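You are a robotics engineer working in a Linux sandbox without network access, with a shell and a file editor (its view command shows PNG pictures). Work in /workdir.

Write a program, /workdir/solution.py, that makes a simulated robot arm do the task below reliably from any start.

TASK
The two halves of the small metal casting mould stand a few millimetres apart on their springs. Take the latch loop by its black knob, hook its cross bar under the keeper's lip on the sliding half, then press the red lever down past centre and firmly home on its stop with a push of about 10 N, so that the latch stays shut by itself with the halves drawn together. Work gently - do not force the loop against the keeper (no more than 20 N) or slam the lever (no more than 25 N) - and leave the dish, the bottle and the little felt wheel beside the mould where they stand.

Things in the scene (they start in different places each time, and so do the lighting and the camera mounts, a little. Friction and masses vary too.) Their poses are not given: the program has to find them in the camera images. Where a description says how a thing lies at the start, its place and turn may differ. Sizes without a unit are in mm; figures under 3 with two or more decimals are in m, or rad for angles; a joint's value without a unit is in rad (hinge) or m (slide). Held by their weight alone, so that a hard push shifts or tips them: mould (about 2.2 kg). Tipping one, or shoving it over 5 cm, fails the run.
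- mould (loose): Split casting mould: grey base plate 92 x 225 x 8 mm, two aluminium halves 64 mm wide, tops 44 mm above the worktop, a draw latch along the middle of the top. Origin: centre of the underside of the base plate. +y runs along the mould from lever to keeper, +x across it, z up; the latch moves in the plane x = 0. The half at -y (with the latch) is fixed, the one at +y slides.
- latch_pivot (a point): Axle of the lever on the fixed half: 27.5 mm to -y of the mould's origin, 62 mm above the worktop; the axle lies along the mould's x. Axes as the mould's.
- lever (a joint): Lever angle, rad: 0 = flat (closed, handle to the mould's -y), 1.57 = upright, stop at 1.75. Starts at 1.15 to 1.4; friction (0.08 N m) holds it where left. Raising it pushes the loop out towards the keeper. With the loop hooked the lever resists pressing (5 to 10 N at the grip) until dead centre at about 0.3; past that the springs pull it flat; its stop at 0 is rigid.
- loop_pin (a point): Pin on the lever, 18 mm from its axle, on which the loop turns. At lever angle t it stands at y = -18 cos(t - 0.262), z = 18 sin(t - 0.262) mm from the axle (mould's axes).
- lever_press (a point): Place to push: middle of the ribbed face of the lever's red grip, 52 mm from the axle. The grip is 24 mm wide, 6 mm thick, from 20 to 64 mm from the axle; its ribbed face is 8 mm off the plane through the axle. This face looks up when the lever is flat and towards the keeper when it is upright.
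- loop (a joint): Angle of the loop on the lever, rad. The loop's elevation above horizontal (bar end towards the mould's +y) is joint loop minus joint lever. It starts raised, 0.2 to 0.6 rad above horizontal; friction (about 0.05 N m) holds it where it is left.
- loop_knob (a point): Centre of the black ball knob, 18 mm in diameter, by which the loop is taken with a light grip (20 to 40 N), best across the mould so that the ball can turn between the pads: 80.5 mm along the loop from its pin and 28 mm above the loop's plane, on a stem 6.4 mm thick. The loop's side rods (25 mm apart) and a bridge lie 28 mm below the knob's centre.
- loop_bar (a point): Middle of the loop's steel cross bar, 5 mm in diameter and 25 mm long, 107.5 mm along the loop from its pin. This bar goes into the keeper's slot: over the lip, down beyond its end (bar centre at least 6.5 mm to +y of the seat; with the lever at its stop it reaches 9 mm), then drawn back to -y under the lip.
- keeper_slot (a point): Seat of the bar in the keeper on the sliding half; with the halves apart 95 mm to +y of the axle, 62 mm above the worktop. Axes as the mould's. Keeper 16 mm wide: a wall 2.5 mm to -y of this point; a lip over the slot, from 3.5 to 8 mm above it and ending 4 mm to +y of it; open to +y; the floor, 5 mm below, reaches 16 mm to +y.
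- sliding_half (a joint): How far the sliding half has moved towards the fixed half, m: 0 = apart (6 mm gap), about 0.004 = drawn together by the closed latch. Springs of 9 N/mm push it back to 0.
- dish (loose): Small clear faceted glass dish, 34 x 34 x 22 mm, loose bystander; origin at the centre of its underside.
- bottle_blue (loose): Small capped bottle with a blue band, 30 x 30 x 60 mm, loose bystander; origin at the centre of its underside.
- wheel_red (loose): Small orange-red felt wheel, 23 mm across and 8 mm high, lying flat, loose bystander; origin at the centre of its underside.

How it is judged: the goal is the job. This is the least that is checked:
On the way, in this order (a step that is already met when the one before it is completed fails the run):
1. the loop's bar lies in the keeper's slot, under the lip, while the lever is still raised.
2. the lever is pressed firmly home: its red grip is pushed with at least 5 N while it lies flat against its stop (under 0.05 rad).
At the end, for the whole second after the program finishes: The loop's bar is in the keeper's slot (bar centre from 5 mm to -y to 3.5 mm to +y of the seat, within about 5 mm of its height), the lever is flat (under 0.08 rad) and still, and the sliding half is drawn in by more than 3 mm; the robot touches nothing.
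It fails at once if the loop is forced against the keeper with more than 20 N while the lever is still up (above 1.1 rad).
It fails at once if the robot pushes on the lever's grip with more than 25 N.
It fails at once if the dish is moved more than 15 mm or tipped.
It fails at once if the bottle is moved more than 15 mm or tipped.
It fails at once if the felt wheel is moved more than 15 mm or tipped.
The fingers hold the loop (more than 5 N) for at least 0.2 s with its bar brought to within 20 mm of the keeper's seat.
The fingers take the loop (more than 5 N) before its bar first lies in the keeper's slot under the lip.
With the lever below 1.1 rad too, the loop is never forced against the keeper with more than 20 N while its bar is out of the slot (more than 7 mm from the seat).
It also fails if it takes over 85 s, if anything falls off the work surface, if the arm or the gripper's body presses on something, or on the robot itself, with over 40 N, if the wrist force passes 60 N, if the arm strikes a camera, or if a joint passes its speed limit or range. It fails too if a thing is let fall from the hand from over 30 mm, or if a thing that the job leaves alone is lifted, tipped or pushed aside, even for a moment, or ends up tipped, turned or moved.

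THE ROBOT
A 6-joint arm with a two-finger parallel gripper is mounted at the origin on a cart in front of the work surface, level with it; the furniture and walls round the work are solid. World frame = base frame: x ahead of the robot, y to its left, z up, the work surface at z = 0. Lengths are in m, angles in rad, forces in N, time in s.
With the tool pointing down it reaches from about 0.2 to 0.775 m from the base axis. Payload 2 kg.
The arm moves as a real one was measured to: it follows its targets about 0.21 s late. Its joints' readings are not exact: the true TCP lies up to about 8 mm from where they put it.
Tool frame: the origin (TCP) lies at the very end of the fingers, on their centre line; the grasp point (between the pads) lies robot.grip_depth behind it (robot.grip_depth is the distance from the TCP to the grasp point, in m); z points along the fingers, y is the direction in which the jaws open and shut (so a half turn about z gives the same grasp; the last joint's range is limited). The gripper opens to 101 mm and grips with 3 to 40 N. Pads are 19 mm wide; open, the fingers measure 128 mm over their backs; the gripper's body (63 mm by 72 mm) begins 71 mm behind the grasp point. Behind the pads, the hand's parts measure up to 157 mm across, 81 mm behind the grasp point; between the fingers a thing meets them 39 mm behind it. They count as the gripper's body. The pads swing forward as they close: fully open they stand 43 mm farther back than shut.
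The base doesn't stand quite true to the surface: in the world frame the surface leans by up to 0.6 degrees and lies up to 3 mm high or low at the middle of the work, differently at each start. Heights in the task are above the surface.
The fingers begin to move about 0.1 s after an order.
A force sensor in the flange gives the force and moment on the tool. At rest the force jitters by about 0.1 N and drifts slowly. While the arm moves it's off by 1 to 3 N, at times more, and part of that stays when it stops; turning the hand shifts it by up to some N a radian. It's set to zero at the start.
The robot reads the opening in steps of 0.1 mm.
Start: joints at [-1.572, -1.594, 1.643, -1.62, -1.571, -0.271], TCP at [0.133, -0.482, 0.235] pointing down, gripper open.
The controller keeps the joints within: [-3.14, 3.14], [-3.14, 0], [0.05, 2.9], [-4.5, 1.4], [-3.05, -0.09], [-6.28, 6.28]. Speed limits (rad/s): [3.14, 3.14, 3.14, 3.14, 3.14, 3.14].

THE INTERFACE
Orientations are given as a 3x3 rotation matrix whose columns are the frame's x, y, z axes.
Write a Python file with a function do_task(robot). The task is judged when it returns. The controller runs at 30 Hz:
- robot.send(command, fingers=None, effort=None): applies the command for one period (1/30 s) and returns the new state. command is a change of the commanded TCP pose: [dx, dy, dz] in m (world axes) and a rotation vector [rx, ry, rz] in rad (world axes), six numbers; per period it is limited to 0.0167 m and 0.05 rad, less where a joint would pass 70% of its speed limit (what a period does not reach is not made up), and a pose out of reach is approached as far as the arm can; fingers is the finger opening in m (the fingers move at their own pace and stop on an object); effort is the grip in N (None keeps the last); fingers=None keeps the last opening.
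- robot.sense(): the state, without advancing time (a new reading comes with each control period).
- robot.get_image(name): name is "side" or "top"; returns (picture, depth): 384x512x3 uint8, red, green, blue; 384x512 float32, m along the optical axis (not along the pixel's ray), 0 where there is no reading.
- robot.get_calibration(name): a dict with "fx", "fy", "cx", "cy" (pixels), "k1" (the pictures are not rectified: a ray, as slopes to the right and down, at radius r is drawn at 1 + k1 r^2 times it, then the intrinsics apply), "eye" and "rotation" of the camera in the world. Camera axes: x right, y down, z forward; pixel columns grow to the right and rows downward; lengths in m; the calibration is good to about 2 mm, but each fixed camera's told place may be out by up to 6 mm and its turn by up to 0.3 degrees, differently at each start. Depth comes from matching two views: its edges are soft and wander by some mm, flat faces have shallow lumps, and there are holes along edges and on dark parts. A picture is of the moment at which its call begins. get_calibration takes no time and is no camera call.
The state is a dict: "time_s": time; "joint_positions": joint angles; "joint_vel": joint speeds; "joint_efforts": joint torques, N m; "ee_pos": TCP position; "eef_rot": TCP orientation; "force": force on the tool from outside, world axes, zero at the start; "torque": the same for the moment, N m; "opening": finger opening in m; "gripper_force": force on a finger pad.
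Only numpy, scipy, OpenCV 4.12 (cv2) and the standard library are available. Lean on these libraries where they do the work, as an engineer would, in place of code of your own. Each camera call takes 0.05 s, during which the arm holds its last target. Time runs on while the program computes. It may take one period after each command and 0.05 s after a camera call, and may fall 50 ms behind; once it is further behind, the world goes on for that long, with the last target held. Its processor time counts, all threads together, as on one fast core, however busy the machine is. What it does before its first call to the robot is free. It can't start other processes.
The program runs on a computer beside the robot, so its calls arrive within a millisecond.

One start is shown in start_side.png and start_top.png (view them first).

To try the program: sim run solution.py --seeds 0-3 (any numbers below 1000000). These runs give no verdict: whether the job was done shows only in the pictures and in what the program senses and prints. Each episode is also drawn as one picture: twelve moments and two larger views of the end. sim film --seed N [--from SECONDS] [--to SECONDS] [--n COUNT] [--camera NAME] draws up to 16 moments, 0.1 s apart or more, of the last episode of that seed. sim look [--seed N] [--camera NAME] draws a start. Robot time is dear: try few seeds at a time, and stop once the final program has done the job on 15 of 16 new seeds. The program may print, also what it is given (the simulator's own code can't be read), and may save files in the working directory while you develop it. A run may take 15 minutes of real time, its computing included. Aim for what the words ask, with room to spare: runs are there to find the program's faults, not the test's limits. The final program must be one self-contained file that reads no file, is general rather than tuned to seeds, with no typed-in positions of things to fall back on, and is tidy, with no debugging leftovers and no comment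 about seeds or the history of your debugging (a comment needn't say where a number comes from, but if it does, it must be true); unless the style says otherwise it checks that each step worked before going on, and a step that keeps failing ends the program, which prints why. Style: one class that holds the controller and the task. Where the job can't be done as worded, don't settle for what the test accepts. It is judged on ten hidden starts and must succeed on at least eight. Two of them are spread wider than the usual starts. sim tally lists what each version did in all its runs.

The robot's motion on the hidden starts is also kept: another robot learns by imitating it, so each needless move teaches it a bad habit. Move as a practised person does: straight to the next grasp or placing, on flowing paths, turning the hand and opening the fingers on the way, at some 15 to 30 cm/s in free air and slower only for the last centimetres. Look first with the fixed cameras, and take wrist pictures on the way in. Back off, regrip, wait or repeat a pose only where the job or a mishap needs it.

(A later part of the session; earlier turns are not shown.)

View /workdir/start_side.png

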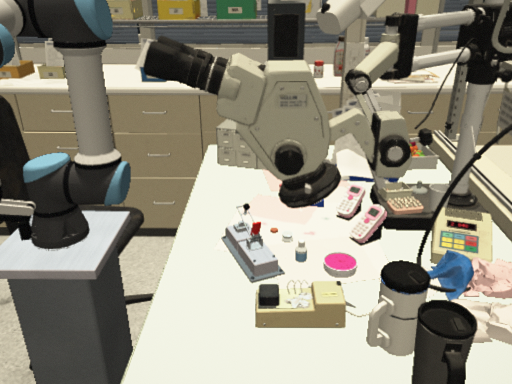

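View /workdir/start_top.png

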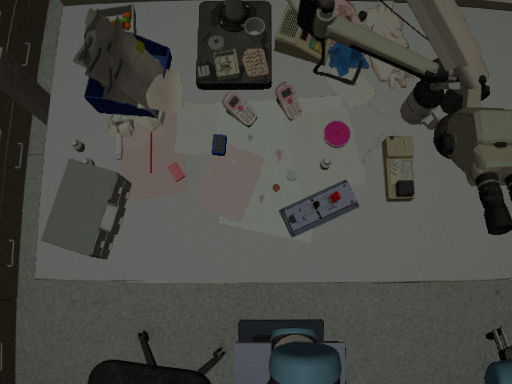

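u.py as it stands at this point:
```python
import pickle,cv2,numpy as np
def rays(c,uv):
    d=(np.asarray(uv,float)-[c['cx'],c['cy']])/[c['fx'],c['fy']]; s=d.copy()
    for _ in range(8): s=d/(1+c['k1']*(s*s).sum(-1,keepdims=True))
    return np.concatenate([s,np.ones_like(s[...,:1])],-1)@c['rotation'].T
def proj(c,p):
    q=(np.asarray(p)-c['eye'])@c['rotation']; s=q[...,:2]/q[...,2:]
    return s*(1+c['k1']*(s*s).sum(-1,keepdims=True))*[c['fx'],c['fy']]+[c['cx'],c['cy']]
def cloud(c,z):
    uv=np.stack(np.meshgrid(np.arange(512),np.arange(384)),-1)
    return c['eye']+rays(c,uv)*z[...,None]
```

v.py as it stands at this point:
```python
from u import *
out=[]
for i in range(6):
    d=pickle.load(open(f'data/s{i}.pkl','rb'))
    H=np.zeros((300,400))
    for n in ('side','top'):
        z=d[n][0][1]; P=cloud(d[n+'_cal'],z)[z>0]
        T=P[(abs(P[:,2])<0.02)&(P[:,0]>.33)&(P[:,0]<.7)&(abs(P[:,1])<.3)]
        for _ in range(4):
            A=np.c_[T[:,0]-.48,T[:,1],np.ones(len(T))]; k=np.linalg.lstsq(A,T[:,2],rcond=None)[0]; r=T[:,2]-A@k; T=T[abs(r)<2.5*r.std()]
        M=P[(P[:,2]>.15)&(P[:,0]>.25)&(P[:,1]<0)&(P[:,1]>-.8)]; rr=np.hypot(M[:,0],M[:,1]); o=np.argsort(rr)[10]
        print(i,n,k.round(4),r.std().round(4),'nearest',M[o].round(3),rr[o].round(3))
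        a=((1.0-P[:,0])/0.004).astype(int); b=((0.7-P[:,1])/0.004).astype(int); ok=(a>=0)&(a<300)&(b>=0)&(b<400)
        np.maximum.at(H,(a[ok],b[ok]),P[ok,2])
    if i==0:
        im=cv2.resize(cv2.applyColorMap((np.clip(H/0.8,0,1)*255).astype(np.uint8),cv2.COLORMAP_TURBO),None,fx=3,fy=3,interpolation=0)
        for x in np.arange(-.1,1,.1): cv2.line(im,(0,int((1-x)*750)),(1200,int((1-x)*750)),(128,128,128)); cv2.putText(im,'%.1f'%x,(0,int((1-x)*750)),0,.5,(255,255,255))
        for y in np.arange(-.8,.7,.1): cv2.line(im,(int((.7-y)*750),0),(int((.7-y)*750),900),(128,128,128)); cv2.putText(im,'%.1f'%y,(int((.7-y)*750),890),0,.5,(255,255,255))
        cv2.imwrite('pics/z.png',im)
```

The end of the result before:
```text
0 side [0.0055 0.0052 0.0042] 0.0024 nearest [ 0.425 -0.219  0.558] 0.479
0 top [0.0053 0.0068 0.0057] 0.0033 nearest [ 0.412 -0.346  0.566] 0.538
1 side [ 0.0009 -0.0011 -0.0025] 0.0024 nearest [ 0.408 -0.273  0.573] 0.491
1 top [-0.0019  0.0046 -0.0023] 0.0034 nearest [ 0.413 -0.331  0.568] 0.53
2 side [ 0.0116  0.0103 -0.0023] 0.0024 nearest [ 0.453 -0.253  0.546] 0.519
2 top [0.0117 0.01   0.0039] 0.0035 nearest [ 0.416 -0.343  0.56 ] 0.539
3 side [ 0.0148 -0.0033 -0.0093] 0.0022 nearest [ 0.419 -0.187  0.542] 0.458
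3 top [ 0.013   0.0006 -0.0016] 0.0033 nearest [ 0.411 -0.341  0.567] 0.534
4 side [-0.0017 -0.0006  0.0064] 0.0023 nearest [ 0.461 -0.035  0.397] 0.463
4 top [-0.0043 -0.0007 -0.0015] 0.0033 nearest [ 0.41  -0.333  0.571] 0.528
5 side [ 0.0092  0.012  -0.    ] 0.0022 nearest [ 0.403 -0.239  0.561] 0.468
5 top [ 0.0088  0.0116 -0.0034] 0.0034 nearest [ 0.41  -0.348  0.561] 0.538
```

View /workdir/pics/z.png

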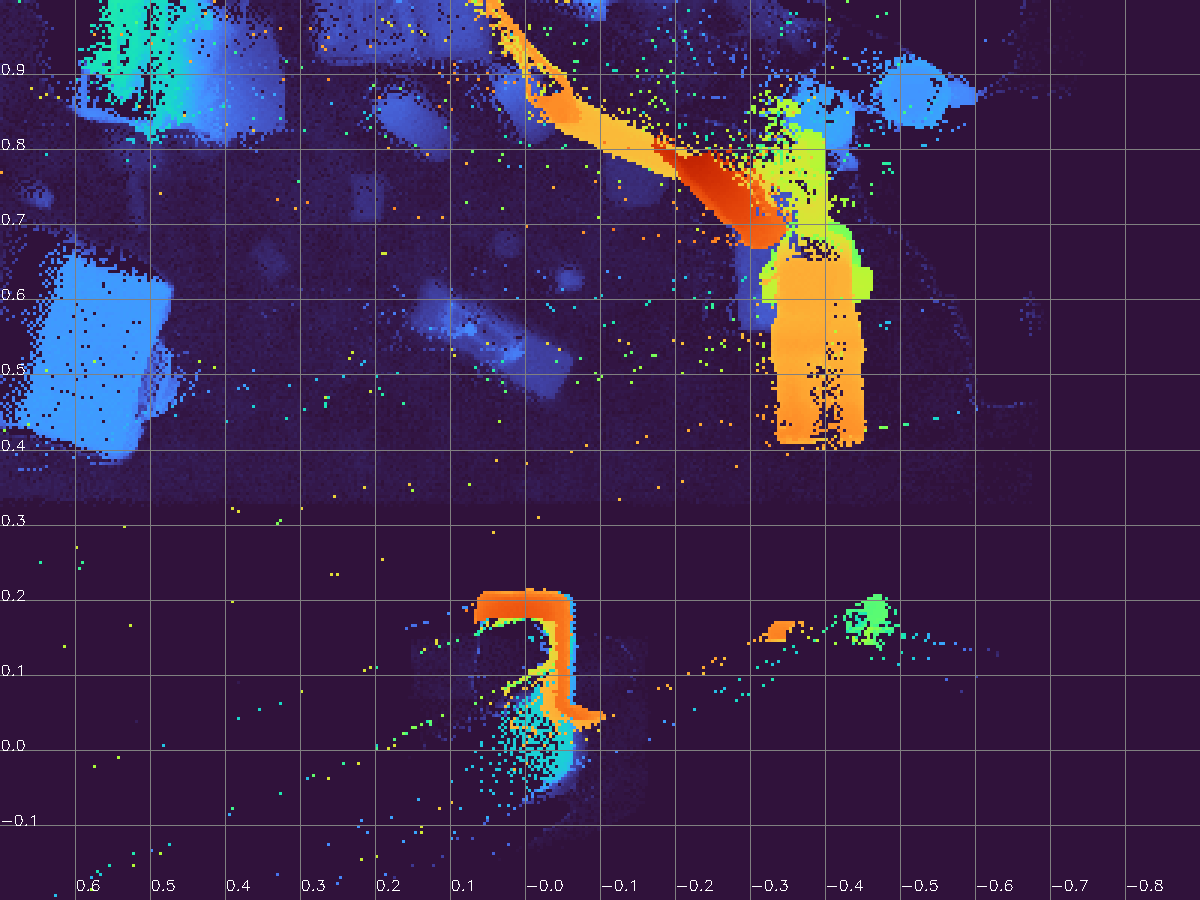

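```bash
cd /workdir; cat > per.py <<'E'
import cv2, numpy as np
from scipy.ndimage import map_coordinates
from scipy.optimize import least_squares
from scipy.spatial.transform import Rotation
MM=1e-3
PLATE=np.array([92,225,8])*MM
HALVES=np.array([64,205,44])*MM
AXLE=np.array([0,-27.5,62])*MM
class P:
    @staticmethod
    def rays(cam,uv):
        d=(np.asarray(uv,float)-[cam['cx'],cam['cy']])/[cam['fx'],cam['fy']]; s=d
        for _ in range(5): s=d/(1+cam['k1']*(s*s).sum(-1,keepdims=True))
        return np.concatenate([s,np.ones_like(s[...,:1])],-1)@cam['rotation'].T
    @staticmethod
    def project(c,p):
        q=(np.asarray(p)-c['eye'])@c['rotation']; s=q[...,:2]/q[...,2:]
        return s*(1+c['k1']*(s*s).sum(-1,keepdims=True))*[c['fx'],c['fy']]+[c['cx'],c['cy']]
    def cloud(self,cam,depth,step=2):
        v,u=np.mgrid[0:depth.shape[0]:step,0:depth.shape[1]:step]
        return cam['eye']+self.rays(cam,np.dstack([u,v]))*depth[::step,::step,None]
    @staticmethod
    def worktop(pts):
        p=pts.reshape(-1,3); p=p[(abs(p[:,2])<.025)&(np.hypot(p[:,0],p[:,1])<.8)]
        for _ in range(5):
            A=np.c_[p[:,:2],np.ones(len(p))]; k=np.linalg.lstsq(A,p[:,2],rcond=None)[0]; r=p[:,2]-A@k; p=p[abs(r)<2.5*r.std()]
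        return k
    @staticmethod
    def redness(im):
        im=im.astype(np.float32); return (im[...,0]-im[...,1:].max(-1))/(im[...,0]+10)
    @staticmethod
    def frame(pose,plane):
        x,y,yaw=pose
        R=(Rotation.from_rotvec([plane[1],-plane[0],0])*Rotation.from_rotvec([0,0,yaw])).as_matrix()
        return np.array([x,y,plane@[x,y,1]]),R
    @staticmethod
    def seen_from(cam,o,R): return dict(cam,eye=(cam['eye']-o)@R,rotation=R.T@cam['rotation'])
    def coarse(self,im,pts,plane):
        h=pts[...,2]-pts[...,:2]@plane[:2]-plane[2]
        m=((h>.028)&(h<.17)).astype(np.uint8)
        m=cv2.morphologyEx(m,cv2.MORPH_CLOSE,np.ones((3,3),np.uint8)); m=cv2.morphologyEx(m,cv2.MORPH_OPEN,np.ones((5,5),np.uint8))
        red=self.redness(im[::2,::2])>.5
        n,lab=cv2.connectedComponents(m); best=None
        for i in range(1,n):
            top=pts[(lab==i)&(abs(h-HALVES[2])<.012)][:,:2]; g=pts[(lab==i)&red&(h>.04)&(h<.17)][:,:2]
            if len(top)<50 or not len(g): continue
            c,size,ang=cv2.minAreaRect(top.astype(np.float32))
            yaw=np.radians(ang)+(np.pi/2 if size[0]>size[1] else 0)
            if (np.median(g,0)-c)@[-np.sin(yaw),np.cos(yaw)]>0: yaw-=np.pi
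            mis=np.abs(np.sort(size)-HALVES[:2]).max()
            if best is None or mis<best[0]: best=(mis,np.array([*c,yaw]),size)
        return best
    def outline(self,cam,size):
        c=np.array([[x,y,z] for x in(-.5,.5) for y in(-.5,.5) for z in(0,1)])*size
        return c[cv2.convexHull(self.project(cam,c).astype(np.float32),returnPoints=False)[:,0]]
    def fit_plate(self,cam,im,plane,pose,reaches=(7,3,2)):
        grey=im.astype(np.float32).mean(-1)
        for reach in reaches:
            view=self.seen_from(cam,*self.frame(pose,plane))
            ring=self.outline(view,PLATE); cover=self.project(view,self.outline(view,HALVES)).astype(np.float32)
            pts=[];nor=[]
            for a,b in zip(ring,np.roll(ring,-1,0)):
                d=self.project(view,b)-self.project(view,a); L=np.hypot(*d)
                for s in np.arange(3,L-3,1.5)/L:
                    p=a+s*(b-a)
                    if cv2.pointPolygonTest(cover,tuple(self.project(view,p)),True)<-1.5: pts.append(p); nor.append([d[1]/L,-d[0]/L])
            pts=np.array(pts);nor=np.array(nor); uv=self.project(view,pts)
            s=np.arange(-reach,reach+.01,.1)
            def prof(o): 
                q=uv[:,None]+nor[:,None]*(s+o)[None,:,None]; return map_coordinates(grey,[q[...,1],q[...,0]],order=1)
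            rise=prof(.7)-prof(-.7)
            k=rise.argmax(1); edge=uv+nor*s[k,None]
            f=lambda q:((self.project(self.seen_from(cam,*self.frame(q,plane)),pts)-edge)*nor).sum(1)
            r=least_squares(f,pose,loss='cauchy',f_scale=reach/6,x_scale=[.001,.001,.01],xtol=1e-5); pose=r.x
        return pose,np.mean(abs(r.fun)<.5),edge
    def ball(self,im,uv,rad,reach):
        g=im.astype(np.float32).max(-1); n=int(reach+2*rad+2); u0,v0=np.round(uv).astype(int)-n
        g=g[v0:v0+2*n+1,u0:u0+2*n+1]
        v,u=np.mgrid[:g.shape[0],:g.shape[1]]
        b=cv2.GaussianBlur(g,(0,0),rad/2); b[np.hypot(u-n,v-n)>reach]=255
        c=np.array(cv2.minMaxLoc(b)[2],float)
        for _ in range(4):
            r=np.hypot(u-c[0],v-c[1]); dark=np.median(g[r<rad-1]); ring=np.percentile(g[(r>rad+1)&(r<rad+2.5)],30)
            w=np.clip((.8-(g-dark)/(ring-dark))/.6,0,1)*np.clip(rad+1.2-r,0,1)
            c=np.array([(w*u).sum(),(w*v).sum()])/w.sum()
        return c+[u0,v0],w.sum()/(np.pi*rad**2),dark/ring
    def survey(self,D):
        cam,im,z=D['top']; pts=self.cloud(cam,z); plane=self.worktop(pts)
        mis,pose,size=self.coarse(im,pts,plane)
        tp,q,e1=self.fit_plate(cam,im,plane,pose,(3,2)); o,R=self.frame(tp,plane); top=self.seen_from(cam,o,R)
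        cam2,im2,z2=D['side']; pl2=self.worktop(self.cloud(cam2,z2,4))
        sp,q2,e2=self.fit_plate(cam2,im2,pl2,tp); side=self.seen_from(cam2,*self.frame(sp,pl2))
        guess=AXLE+[0,.053,.070]; K=[]
        for v,i,reach in((top,im,10),(side,im2,13)):
            rad=.009*v['fx']/np.linalg.norm(guess-v['eye']); K.append(self.ball(i,self.project(v,guess),rad,reach))
        r=least_squares(lambda p:np.r_[self.project(top,p)-K[0][0],self.project(side,p)-K[1][0]],guess)
        u,v=np.round(K[0][0]).astype(int); zz=z[v-1:v+2,u-1:u+2]; kd=top['eye']+self.rays(top,K[0][0])*(np.median(zz[zz>0])+.008)
        print('size',np.round(size,3),'pose',tp.round(4),'coarse',(pose-tp).round(4),'side',(sp-tp).round(4),round(q,2),round(q2,2))
        print('   knob',((r.x-AXLE)*1e3).round(1),r.fun.round(2),'bydepth',((kd-r.x)*1e3).round(1),np.round([k[1:] for k in K],2).tolist())
        self.dbg=dict(top=(top,e1,K[0][0]),side=(side,e2,K[1][0]))
        return o,R,r.x
E
cat > t.py <<'E'
from per import *
import pickle,time
rows=[]
for i in range(6):
    d=pickle.load(open(f'data/s{i}.pkl','rb')); D={n:(d[n+'_cal'],*d[n][0]) for n in('top','side')}
    p=P(); t=time.process_time(); p.survey(D); print(time.process_time()-t)
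    r=[]
    for n in D:
        v,e,k=p.dbg[n]; c=np.round(p.project(v,[0,0,.05])).astype(int)-52
        im=D[n][1][c[1]:c[1]+104,c[0]:c[0]+104,::-1]*(2.2 if n=='top' else 1); im=cv2.resize(np.clip(im,0,255).astype(np.uint8),None,fx=4,fy=4,interpolation=cv2.INTER_CUBIC)
        f=lambda q:np.round((q-c+.5)*4-.5).astype(np.int32)
        for s in(PLATE,HALVES): cv2.polylines(im,[f(p.project(v,p.outline(v,s)))],True,(0,200,0))
        for q in list(e)+[k]: cv2.circle(im,tuple(map(int,f(q))),1,(0,0,255),-1)
        r.append(im)
    rows.append(np.hstack(r))
cv2.imwrite('pics/z.png',np.hstack([np.vstack(rows[:3]),np.vstack(rows[3:])]))
E
OMP_NUM_THREADS=1 python3 t.py
```

View /workdir/pics/z.png

```text
size [0.203 0.065] pose [ 0.5457  0.046  -0.4866] coarse [ 0.001   0.0002 -0.0064] side [-0.005   0.0017  0.0021] 0.87 0.92
   knob [ 1.2 59.9 64. ] [ 0.02  0.17  0.18 -0.04] bydepth [ 0.8  0.5 -2.3] [[0.93, 0.11], [0.88, 0.07]]
0.14605663700000004
size [0.067 0.207] pose [0.5519 0.0679 0.4529] coarse [0.0013 0.0022 0.0137] side [ 0.0078 -0.0054 -0.0091] 0.89 0.92
   knob [ 0.6 47.5 72.8] [ 0.04  0.25  0.27 -0.06] bydepth [ 1.2 -0.5 -3.4] [[0.97, 0.12], [0.93, 0.08]]
0.09109327699999992
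size [0.211 0.064] pose [ 0.4408  0.026  -0.4075] coarse [0.0007 0.0029 0.0043] side [-0.0039  0.009   0.0027] 0.94 0.94
   knob [ 1.1 61.  65.7] [ 0.02  0.1   0.1  -0.02] bydepth [ 0.9  0.4 -6.2] [[0.95, 0.14], [0.86, 0.09]]
0.08200531499999997
size [0.062 0.21 ] pose [0.4127 0.1009 0.0805] coarse [-0.0001  0.0036  0.0137] side [ 0.0045  0.0094 -0.0031] 0.79 0.95
   knob [ 0.7 49.6 74.4] [ 0.06  0.29  0.33 -0.04] bydepth [ 1.1  0.3 -4.3] [[0.91, 0.16], [0.91, 0.08]]
0.12201035199999999
size [0.211 0.065] pose [ 0.4423  0.0556 -0.4226] coarse [-0.0005 -0.0004 -0.014 ] side [ 0.0019 -0.0116  0.0061] 0.87 0.94
   knob [ 1.4 59.5 66.5] [ 0.02  0.09  0.1  -0.01] bydepth [ 0.4  0.2 -2. ] [[1.0, 0.1], [0.95, 0.22]]
0.12301579299999998
size [0.202 0.066] pose [ 0.5356  0.0388 -0.2168] coarse [ 0.0001 -0.0011 -0.0033] side [-0.0037  0.0057  0.0086] 0.85 0.92
   knob [ 1.4 51.8 71.2] [-0.01 -0.05 -0.05  0.01] bydepth [ 0.9  0.1 -5.4] [[0.92, 0.18], [0.91, 0.11]]
0.08463456699999994
```

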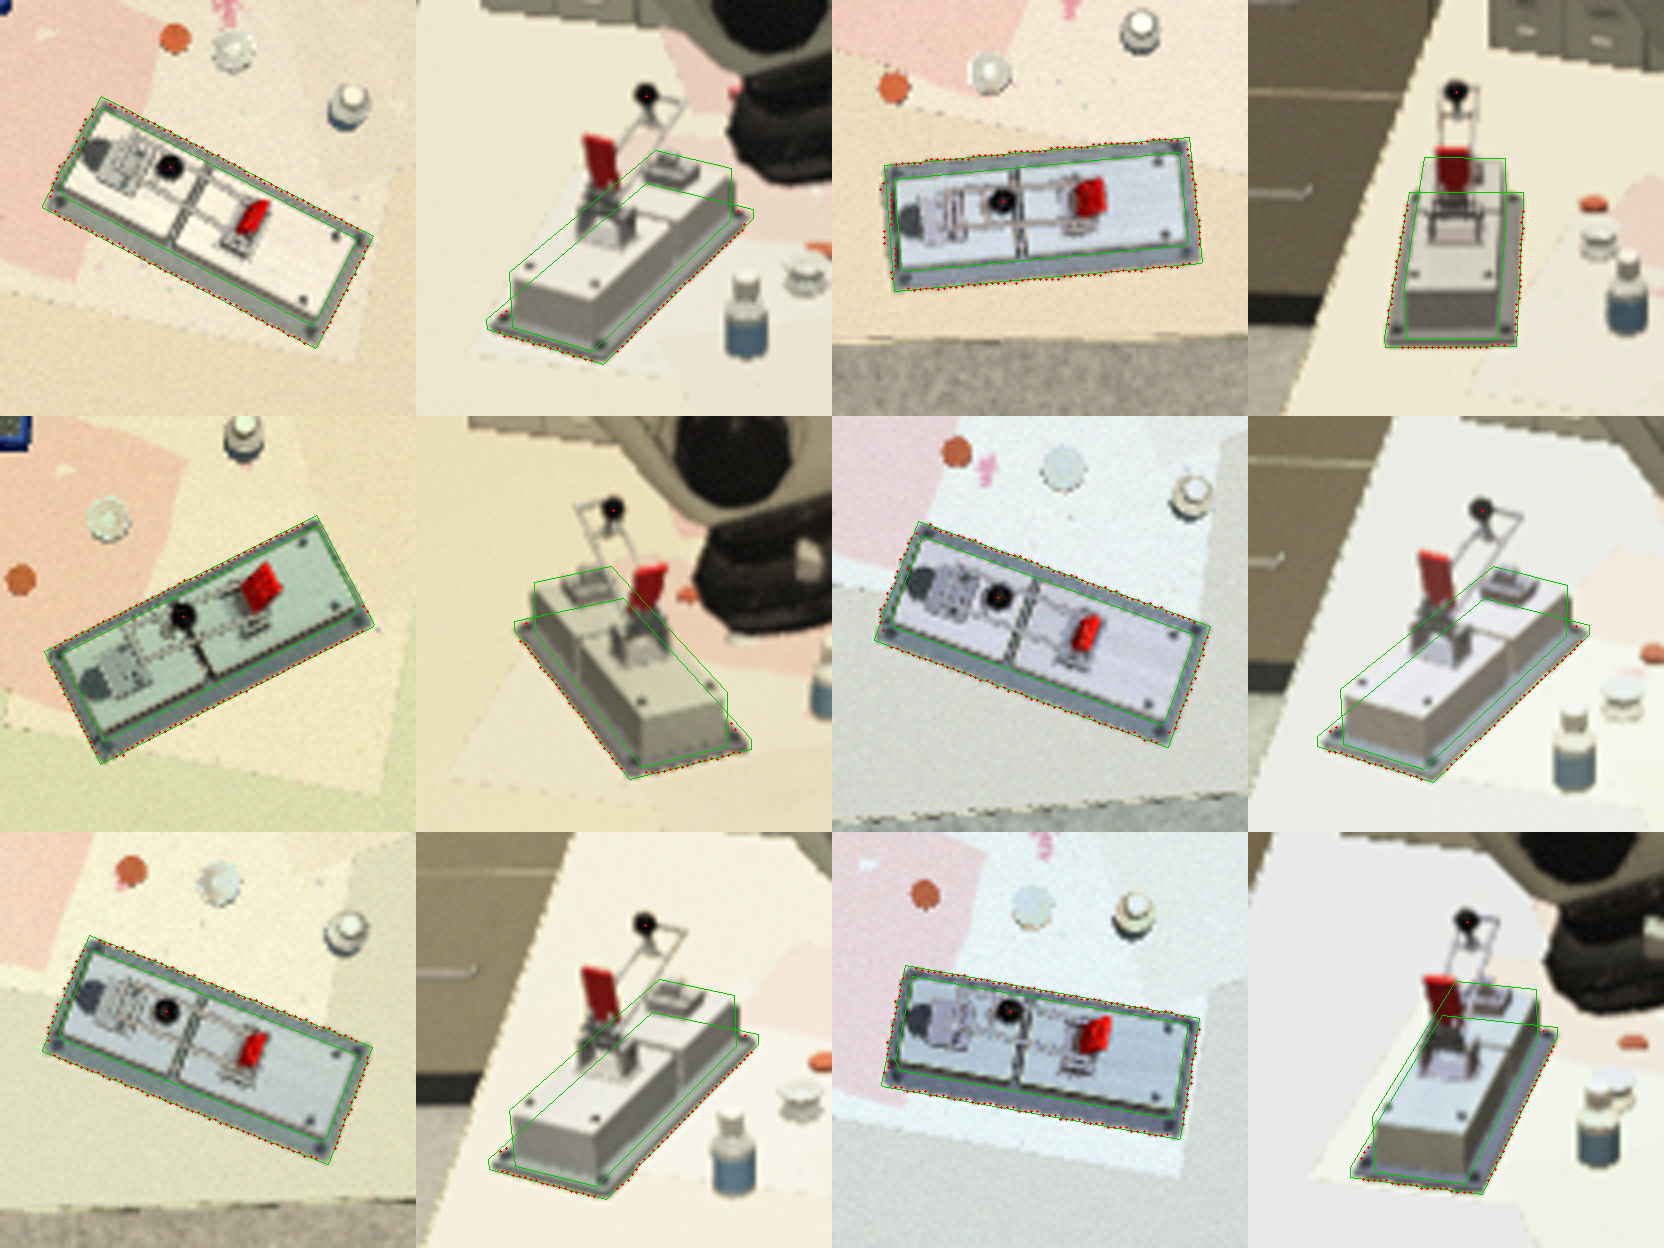

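```bash
cd /workdir; cat per.py > e1.py; cat >> e1.py <<'E'
import pickle
def do_task(robot):
    D={n:(robot.get_calibration(n),*robot.get_image(n)) for n in('top','side')}
    p=P(); o,R,k=p.survey(D)
    s=robot.sense(); print(s['time_s']); cur=[s['ee_pos'].copy(),s['eef_rot'].copy()]
    log=[]
    def go(pos,rot,T,f,via=None,wait=20):
        p0,R0=cur; rv=Rotation.from_matrix(rot@R0.T).as_rotvec(); n=int(T*30); via=(p0+pos)/2 if via is None else via
        for i in range(1,n+wait):
            u=min(i/n,1); u=u**3*(10-15*u+6*u*u)
            q=(1-u)**2*p0+2*u*(1-u)*via+u*u*pos; r=Rotation.from_rotvec(rv*u).as_matrix()@R0
            s=robot.send(np.r_[q-cur[0],Rotation.from_matrix(r@cur[1].T).as_rotvec()],fingers=f); cur[:]=q,r; log.append((q,s))
    shots=[]
    def shot(): shots.append((robot.sense(),{n:[robot.get_image(n) for _ in range(2)] for n in('top','side')}))
    down=R@np.array([[0,-1,0],[-1,0,0],[0,0,-1.]])
    h=o+R@(k+[0,0,.025])
    go(h,down,3.2,.05,np.array([.3,-.1,.24])); shot()
    go(h+[0,0,.01],down,.5,0.0); shot()
    go(h,Rotation.from_rotvec(R[:,0]*-.45).as_matrix()@down,1.2,.05); shot()
    go(h,Rotation.from_rotvec(R[:,0]*.3).as_matrix()@down,1.5,.05); shot()
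    pickle.dump(dict(D=D,o=o,R=R,k=k,dbg=p.dbg,shots=shots,log=log),open('data/h_%.5f.pkl'%D['top'][0]['eye'][0],'wb'))
E
sim run e1.py --seeds 1-3
cat > v.py <<'E'
from u import *
import glob
rows=[]
for f in sorted(glob.glob('data/h_*')):
    d=pickle.load(open(f,'rb')); r=[]
    for j,n,dep in((0,'side',0),(0,'side',1),(1,'side',0),(0,'top',0),(2,'top',0),(3,'top',0)):
        s,I=d['shots'][j]; v=d['dbg'][n][0]; tcp=(s['ee_pos']-d['o'])@d['R']; uv=proj(v,tcp); c=np.round(uv).astype(int)-[32,44 if n=='side' else 32]
        im,z=[a[c[1]:c[1]+72,c[0]:c[0]+64] for a in I[n][0]]
        im=np.clip(im[...,::-1]*(2.2 if n=='top' else 1),0,255).astype(np.uint8)
        if dep:
            z0=((tcp-v['eye'])@v['rotation'])[2]; im=cv2.applyColorMap(np.clip((z-z0)/.06*128+128,0,255).astype(np.uint8),cv2.COLORMAP_TURBO); im[z==0]=0
        im=cv2.resize(im,None,fx=5,fy=5,interpolation=0); cv2.circle(im,tuple(map(int,(uv-c+.5)*5)),2,(0,255,0),-1); r.append(im)
    print([s['opening'] for s,_ in d['shots']])
    rows.append(np.hstack(r))
cv2.imwrite('pics/z.png',np.vstack(rows))
E
python3 v.py
```

View /workdir/pics/z.png

```text
seed 1: ran (11.13 s)
  peaks (forces smoothed over 0.04 s; joint_speed as a share of its limit): {'wrist_N': 0.49, 'joint_speed': 0.38}
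  printed:
    size [0.066 0.204] pose [0.5519 0.0679 0.4527] coarse [ 0.0012  0.0032 -0.0001] side [ 0.0076 -0.0046 -0.0103] 0.92 0.94
       knob [ 0.6 47.7 72.6] [ 0.04  0.23  0.24 -0.05] bydepth [ 2.2 -0.9 -9.4] [[0.98, 0.11], [0.93, 0.09]]
    0.1
seed 2: ran (11.13 s)
  peaks (forces smoothed over 0.04 s; joint_speed as a share of its limit): {'wrist_N': 0.47, 'joint_speed': 0.46}
  printed:
    size [0.211 0.066] pose [ 0.4408  0.0261 -0.4077] coarse [ 0.001   0.0027 -0.0054] side [-0.0037  0.0084  0.0027] 0.97 0.94
       knob [ 1.  60.9 65.6] [ 0.02  0.09  0.09 -0.02] bydepth [ 0.8  0.4 -5.4] [[0.92, 0.09], [0.86, 0.1]]
    0.1
seed 3: ran (11.13 s)
  peaks (forces smoothed over 0.04 s; joint_speed as a share of its limit): {'wrist_N': 0.49, 'joint_speed': 0.41}
  printed:
    size [0.067 0.204] pose [0.4129 0.1011 0.0793] coarse [-0.0013  0.0009  0.0344] side [ 0.0043  0.0095 -0.0024] 0.81 0.97
       knob [ 0.6 49.5 74.4] [ 0.05  0.26  0.29 -0.04] bydepth [ 0.9  0.2 -2.8] [[0.93, 0.14], [0.9, 0.08]]
    0.1
seed 1 drawn, picture: /workdir/pics/film_9_1.png
seed 2 drawn, picture: /workdir/pics/film_9_2.png
seed 3 drawn, picture: /workdir/pics/film_9_3.png
3 run
[0.04995, -0.0, 0.04995, 0.04995]
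[0.04995, -0.0, 0.04995, 0.04995]
[0.04995, -0.0, 0.04995, 0.04995]
```

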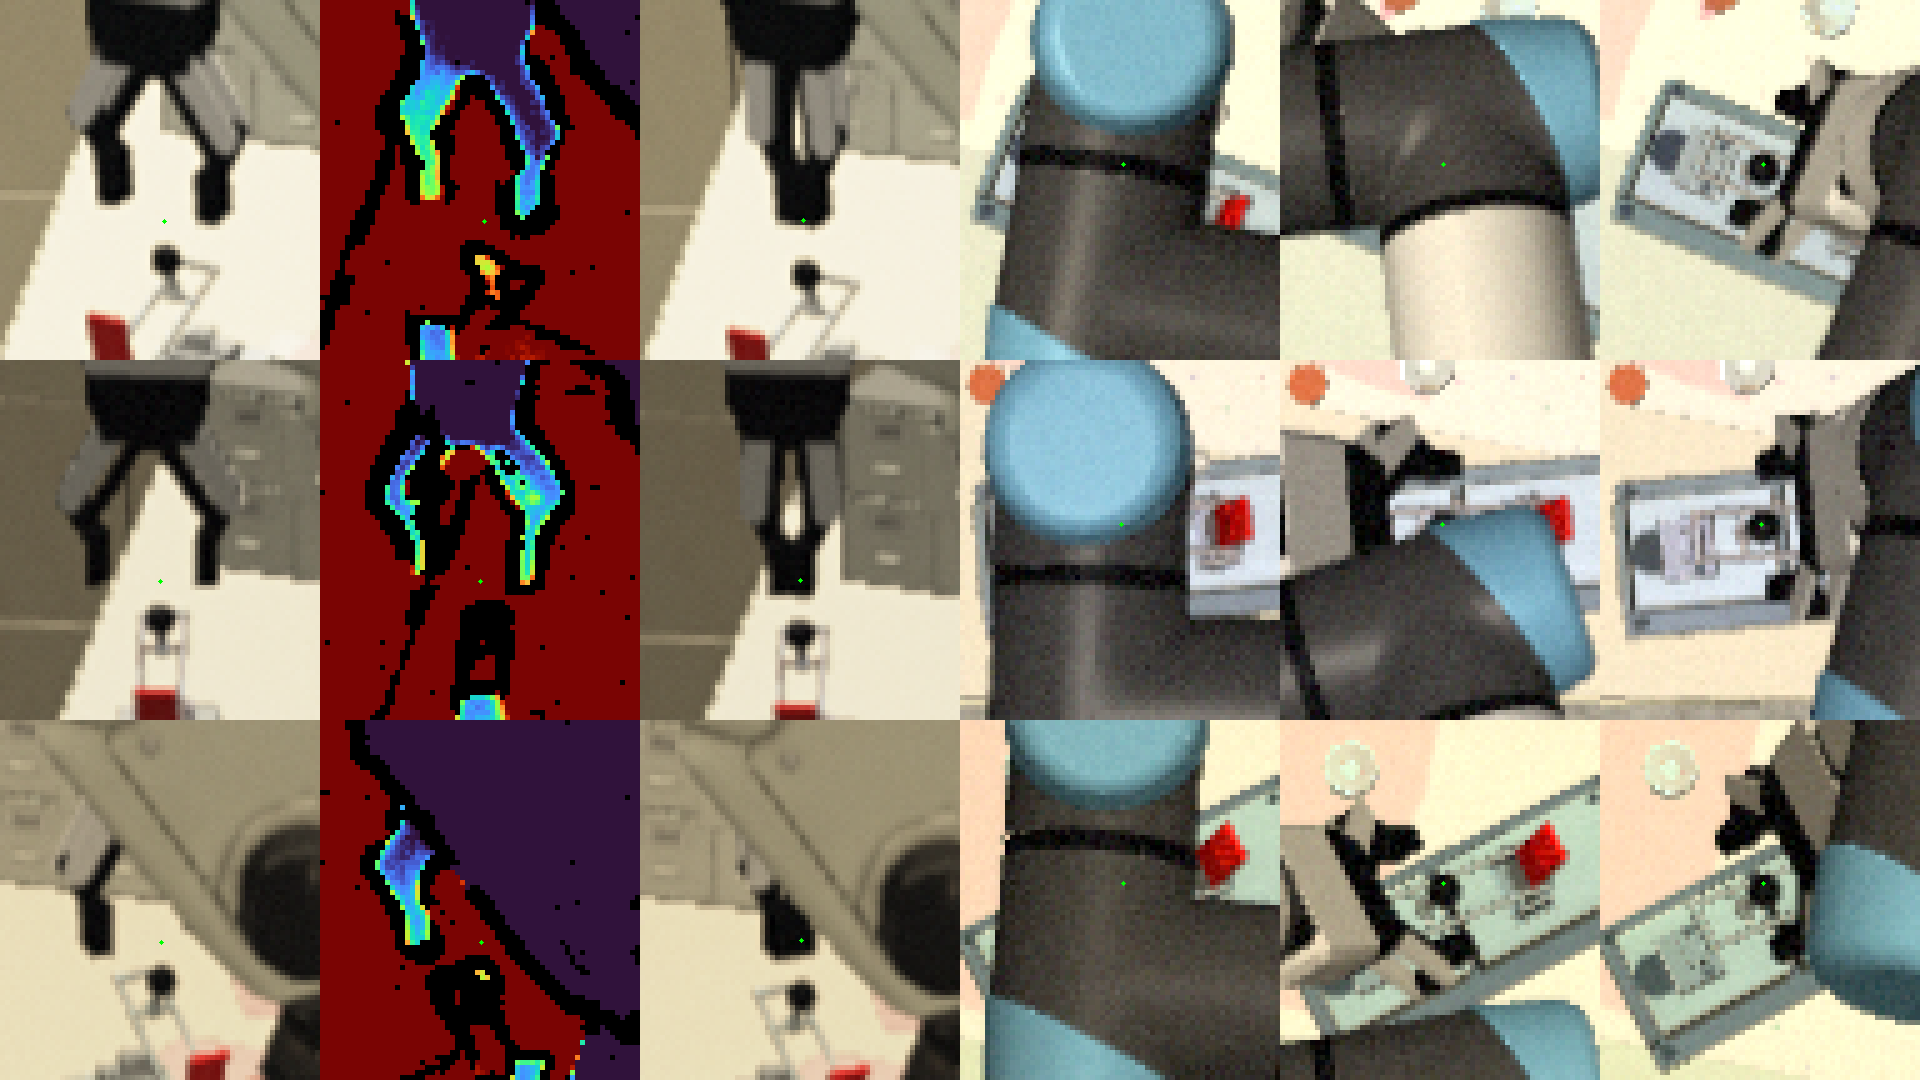

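```bash
cd /workdir; cat > t2.py <<'E'
from per import *
import pickle,glob,time
p=P()
TIP=np.array([19,11.5,30])*MM
def tips(s,o,R,back):
    B=[]
    for sg in(-1,1):
        c=np.array([[x*TIP[0]/2,sg*(s['opening']/2+y*TIP[1]),-back-z*TIP[2]] for x in(-1,1) for y in(0,1) for z in(0,1)])
        B.append((s['ee_pos']+c@s['eef_rot'].T-o)@R)
    return B
def rim(view,c):
    ring=c[cv2.convexHull(p.project(view,c).astype(np.float32),returnPoints=False)[:,0]];P_=[];N=[]
    for a,b in zip(ring,np.roll(ring,-1,0)):
        d=p.project(view,b)-p.project(view,a); L=np.hypot(*d)
        for s in np.arange(1,L-1,.7)/L: P_.append(a+s*(b-a)); N.append([d[1]/L,-d[0]/L])
    return np.array(P_),np.array(N)
def fit(d,j,cams,back,off0=np.zeros(3),wy=.02):
    s,I=d['shots'][j]; B=tips(s,d['o'],d['R'],back); ax=s['eef_rot'][:,2]@d['R']; off=off0.copy(); M=[]
    if s['opening']<.01: B=[np.vstack(B)]
    for n in cams:
        v=d['dbg'][n][0]; im,z=I[n][0]; g=im.astype(np.float32).mean(-1); g=np.minimum(g,.6*np.percentile(g,80))
        pts,nor=map(np.vstack,zip(*[rim(v,b) for b in B])); k=pts@ax>(pts@ax).max()-(.018 if n=='side' else .010)
        uv=np.round(p.project(v,pts)).astype(int); z0=d['D'][n][2]; near=cv2.dilate(cv2.medianBlur(((z0>0)&(z0<((pts[0]-v['eye'])@v['rotation'])[2]-.15)).astype(np.uint8),3),np.ones((7,7)))
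        k&=near[uv[:,1],uv[:,0]]==0
        M.append((v,g/g.max(),pts[k],nor[k]))
    G=np.stack(np.meshgrid(*[np.arange(-16,17,2)*MM]*3),-1).reshape(-1,3); sc=-((G-off0)**2).sum(1)*2e3
    for v,g,pts,nor in M:
        uv=p.project(v,pts); sh=p.project(v,pts.mean(0)+G)-p.project(v,pts.mean(0))
        def at(o): q=uv+nor*o+sh[:,None]; return map_coordinates(g,[q[...,1],q[...,0]],order=1)
        sc+=(np.minimum(at(1),.6)-at(-1)).sum(1)
    off=G[sc.argmax()]; c0=off
    for reach in(2,1.5):
        E=[]
        for v,g,pts,nor in M:
            uv=p.project(v,pts+off); s_=np.arange(-reach,reach+.01,.1)
            def prof(o): q=uv[:,None]+nor[:,None]*(s_+o)[None,:,None]; return map_coordinates(g,[q[...,1],q[...,0]],order=1)
            E.append(uv+nor*s_[(prof(.7)-prof(-.7)).argmax(1),None])
        r=least_squares(lambda q:np.concatenate([((p.project(v,pts+q)-e)*nor).sum(1) for (v,g,pts,nor),e in zip(M,E)]+[(q-off0)/MM*[.02,wy,.02]]),off,loss='cauchy',f_scale=.4,x_scale=.001); off=r.x
    print(j,cams,(off/MM).round(1),(c0/MM),[len(m[2]) for m in M],np.mean(abs(r.fun)<.5).round(2),np.median(r.fun).round(2))
    ims=[]
    for n,(v,g,pts,nor),e in zip(cams,M,E):
        c=np.round(p.project(v,np.vstack(B).mean(0))).astype(int)-24; f=lambda q:tuple(map(int,np.round((q-c+.5)*8-.5)))
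        im=cv2.resize(np.clip(I[n][0][0][c[1]:c[1]+48,c[0]:c[0]+48,::-1]*(2.2 if n=='top' else 1),0,255).astype(np.uint8),None,fx=8,fy=8,interpolation=cv2.INTER_CUBIC)
        for q in p.project(v,pts+off): cv2.circle(im,f(q),1,(0,255,0),-1)
        for q in e: cv2.circle(im,f(q),1,(0,0,255),-1)
        ims.append(im)
    return off,ims
rows=[]
for f in sorted(glob.glob('data/h_*')):
    d=pickle.load(open(f,'rb'))
    off,a=fit(d,3,('side','top'),.008); b=fit(d,0,('side',),.008,off,1)[1]; c=fit(d,1,('side',),0,off,1)[1]
    rows.append(np.hstack(a+b+c)); print()
cv2.imwrite('pics/z.png',np.vstack(rows))
L=d['log']
for q,s in L[112:150]: print(round(s['time_s'],2),((q-L[112][0])*1e3).round(2),((s['ee_pos']-L[112][0])*1e3).round(2),s['opening'],s['force'].round(1))
E
python3 t2.py
```

View /workdir/pics/z.png

```text
3 ('side', 'top') [ 1.6 -1.1  3.2] [ 2. -2.  6.] [40, 27] 0.67 0.19
0 ('side',) [ 1.7 -1.1  3.3] [-2.  4.  2.] [44] 0.7 0.22
1 ('side',) [ 1.6 -1.1  3.4] [0. 2. 4.] [25] 1.0 0.12

3 ('side', 'top') [-3.3 -6.6 -1.6] [-2. -8.  0.] [36, 26] 0.72 0.02
0 ('side',) [-3.4 -6.6 -2.6] [-4. -2. -4.] [34] 0.73 -0.02
1 ('side',) [-4.  -6.6 -1.8] [-4. -8.  0.] [20] 1.0 -0.09

3 ('side', 'top') [-5.4  5.6 -5.2] [-4.  6. -4.] [20, 25] 0.73 0.11
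0 ('side',) [-6.2  5.6 -6.2] [-6.  6. -4.] [21] 0.79 0.24
1 ('side',) [-4.9  5.6 -6. ] [-2.  8. -6.] [14] 1.0 0.01

3.87 [0. 0. 0.] [-0.03 -0.   -0.  ] 0.04995 [ 0.7  1.  -0.3]
3.9 [0. 0. 0.] [-0.02  0.02  0.03] 0.04995 [0.4 0.9 0. ]
3.93 [0. 0. 0.] [-0.01 -0.03  0.02] 0.04995 [0.4 0.9 0.1]
4.17 [0.   0.   0.03] [ 0.   -0.    0.03] 0.04995 [ 0.4  0.8 -0.3]
4.2 [0.   0.   0.19] [-0.02  0.01  0.02] 0.04995 [ 0.6  0.8 -0.2]
4.23 [0.   0.   0.58] [ 0.01 -0.02  0.07] 0.04995 [0.7 0.5 0.1]
4.27 [-0.    0.    1.22] [ 0.01 -0.    0.07] 0.04698 [ 0.6  0.8 -0.3]
4.3 [0.  0.  2.1] [-0.02 -0.04  0.13] 0.042795 [ 0.4  1.  -0.3]
4.33 [0.   0.   3.17] [-0.08 -0.02  0.25] 0.03861 [ 0.6  0.9 -0.4]
4.37 [ 0.   -0.    4.38] [-0.04 -0.01  0.55] 0.034425 [ 0.6  0.6 -0.2]
4.4 [0.   0.   5.62] [-0.03 -0.01  0.99] 0.030105 [ 0.4  0.7 -0.2]
4.43 [0.   0.   6.83] [-0.06 -0.01  1.53] 0.02592 [ 0.6  0.6 -0.3]
4.47 [0.  0.  7.9] [-0.05 -0.01  2.28] 0.021735 [ 0.6  0.8 -0.6]
4.5 [0.   0.   8.78] [-0.06  0.02  3.06] 0.017415 [0.9 0.8 0.2]
4.53 [0.   0.   9.42] [-0.06 -0.01  3.99] 0.01323 [ 0.8  0.8 -0.4]
4.57 [0.   0.   9.81] [-0.02 -0.01  4.95] 0.009045000000000001 [ 1.   0.9 -0.3]
4.6 [0.   0.   9.97] [ 0.03 -0.04  5.92] 0.004725 [ 1.1  0.6 -0.1]
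4.63 [ 0.  0. 10.] [0.01 0.02 6.76] 0.00081 [ 1.2  0.9 -0.2]
4.67 [ 0.  0. 10.] [0.02 0.01 7.5 ] 0.000135 [ 0.7  0.5 -0.2]
4.7 [ 0.  0. 10.] [ 0.02 -0.03  8.09] 0.0 [ 0.5  0.5 -0.3]
4.73 [ 0.  0. 10.] [ 0.05 -0.02  8.61] -0.0 [ 0.8  0.7 -0.1]
4.77 [ 0.  0. 10.] [ 0.02 -0.02  8.97] -0.0 [ 0.8  1.3 -0.2]
4.8 [ 0.  0. 10.] [-0.   -0.01  9.21] -0.0 [1.  1.2 0.1]
4.83 [ 0.  0. 10.] [ 0.02 -0.01  9.46] -0.0 [0.8 0.9 0. ]
4.87 [ 0.  0. 10.] [ 0.02 -0.03  9.62] -0.0 [ 1.1  0.7 -0.1]
4.9 [ 0.  0. 10.] [ 0.   -0.05  9.73] -0.0 [0.6 0.7 0.2]
4.93 [ 0.  0. 10.] [-0.01 -0.01  9.79] -0.0 [0.7 0.8 0. ]
4.97 [ 0.  0. 10.] [-0.01  0.02  9.83] -0.0 [ 0.6  0.6 -0.3]
5.0 [ 0.  0. 10.] [ 0.02 -0.02  9.94] -0.0 [ 0.6  0.4 -0. ]
5.03 [ 0.  0. 10.] [-0.01 -0.04  9.91] -0.0 [ 0.8  0.7 -0.1]
5.07 [ 0.  0. 10.] [0.01 0.   9.97] -0.0 [0.8 0.4 0. ]
5.1 [ 0.  0. 10.] [ 0.   -0.02  9.98] -0.0 [ 0.8  1.  -0.5]
5.13 [ 0.  0. 10.] [-0.   -0.03 10.01] -0.0 [ 1.1  0.9 -0. ]
5.17 [ 0.  0. 10.] [-0.000e+00  1.000e-02  1.003e+01] -0.0 [ 0.7  0.8 -0.3]
5.2 [ 0.  0. 10.] [-0.02  0.01  9.99] -0.0 [ 0.8  0.8 -0.2]
5.23 [ 0.  0. 10.] [ 0.   -0.   10.02] -0.0 [0.7 0.9 0.1]
5.27 [ 0.  0. 10.] [-0.   -0.02 10.01] -0.0 [0.7 1.  0. ]
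5.5 [-0.  0. 10.] [-0.03  0.   10.03] -0.0 [ 0.9  0.6 -0. ]
```

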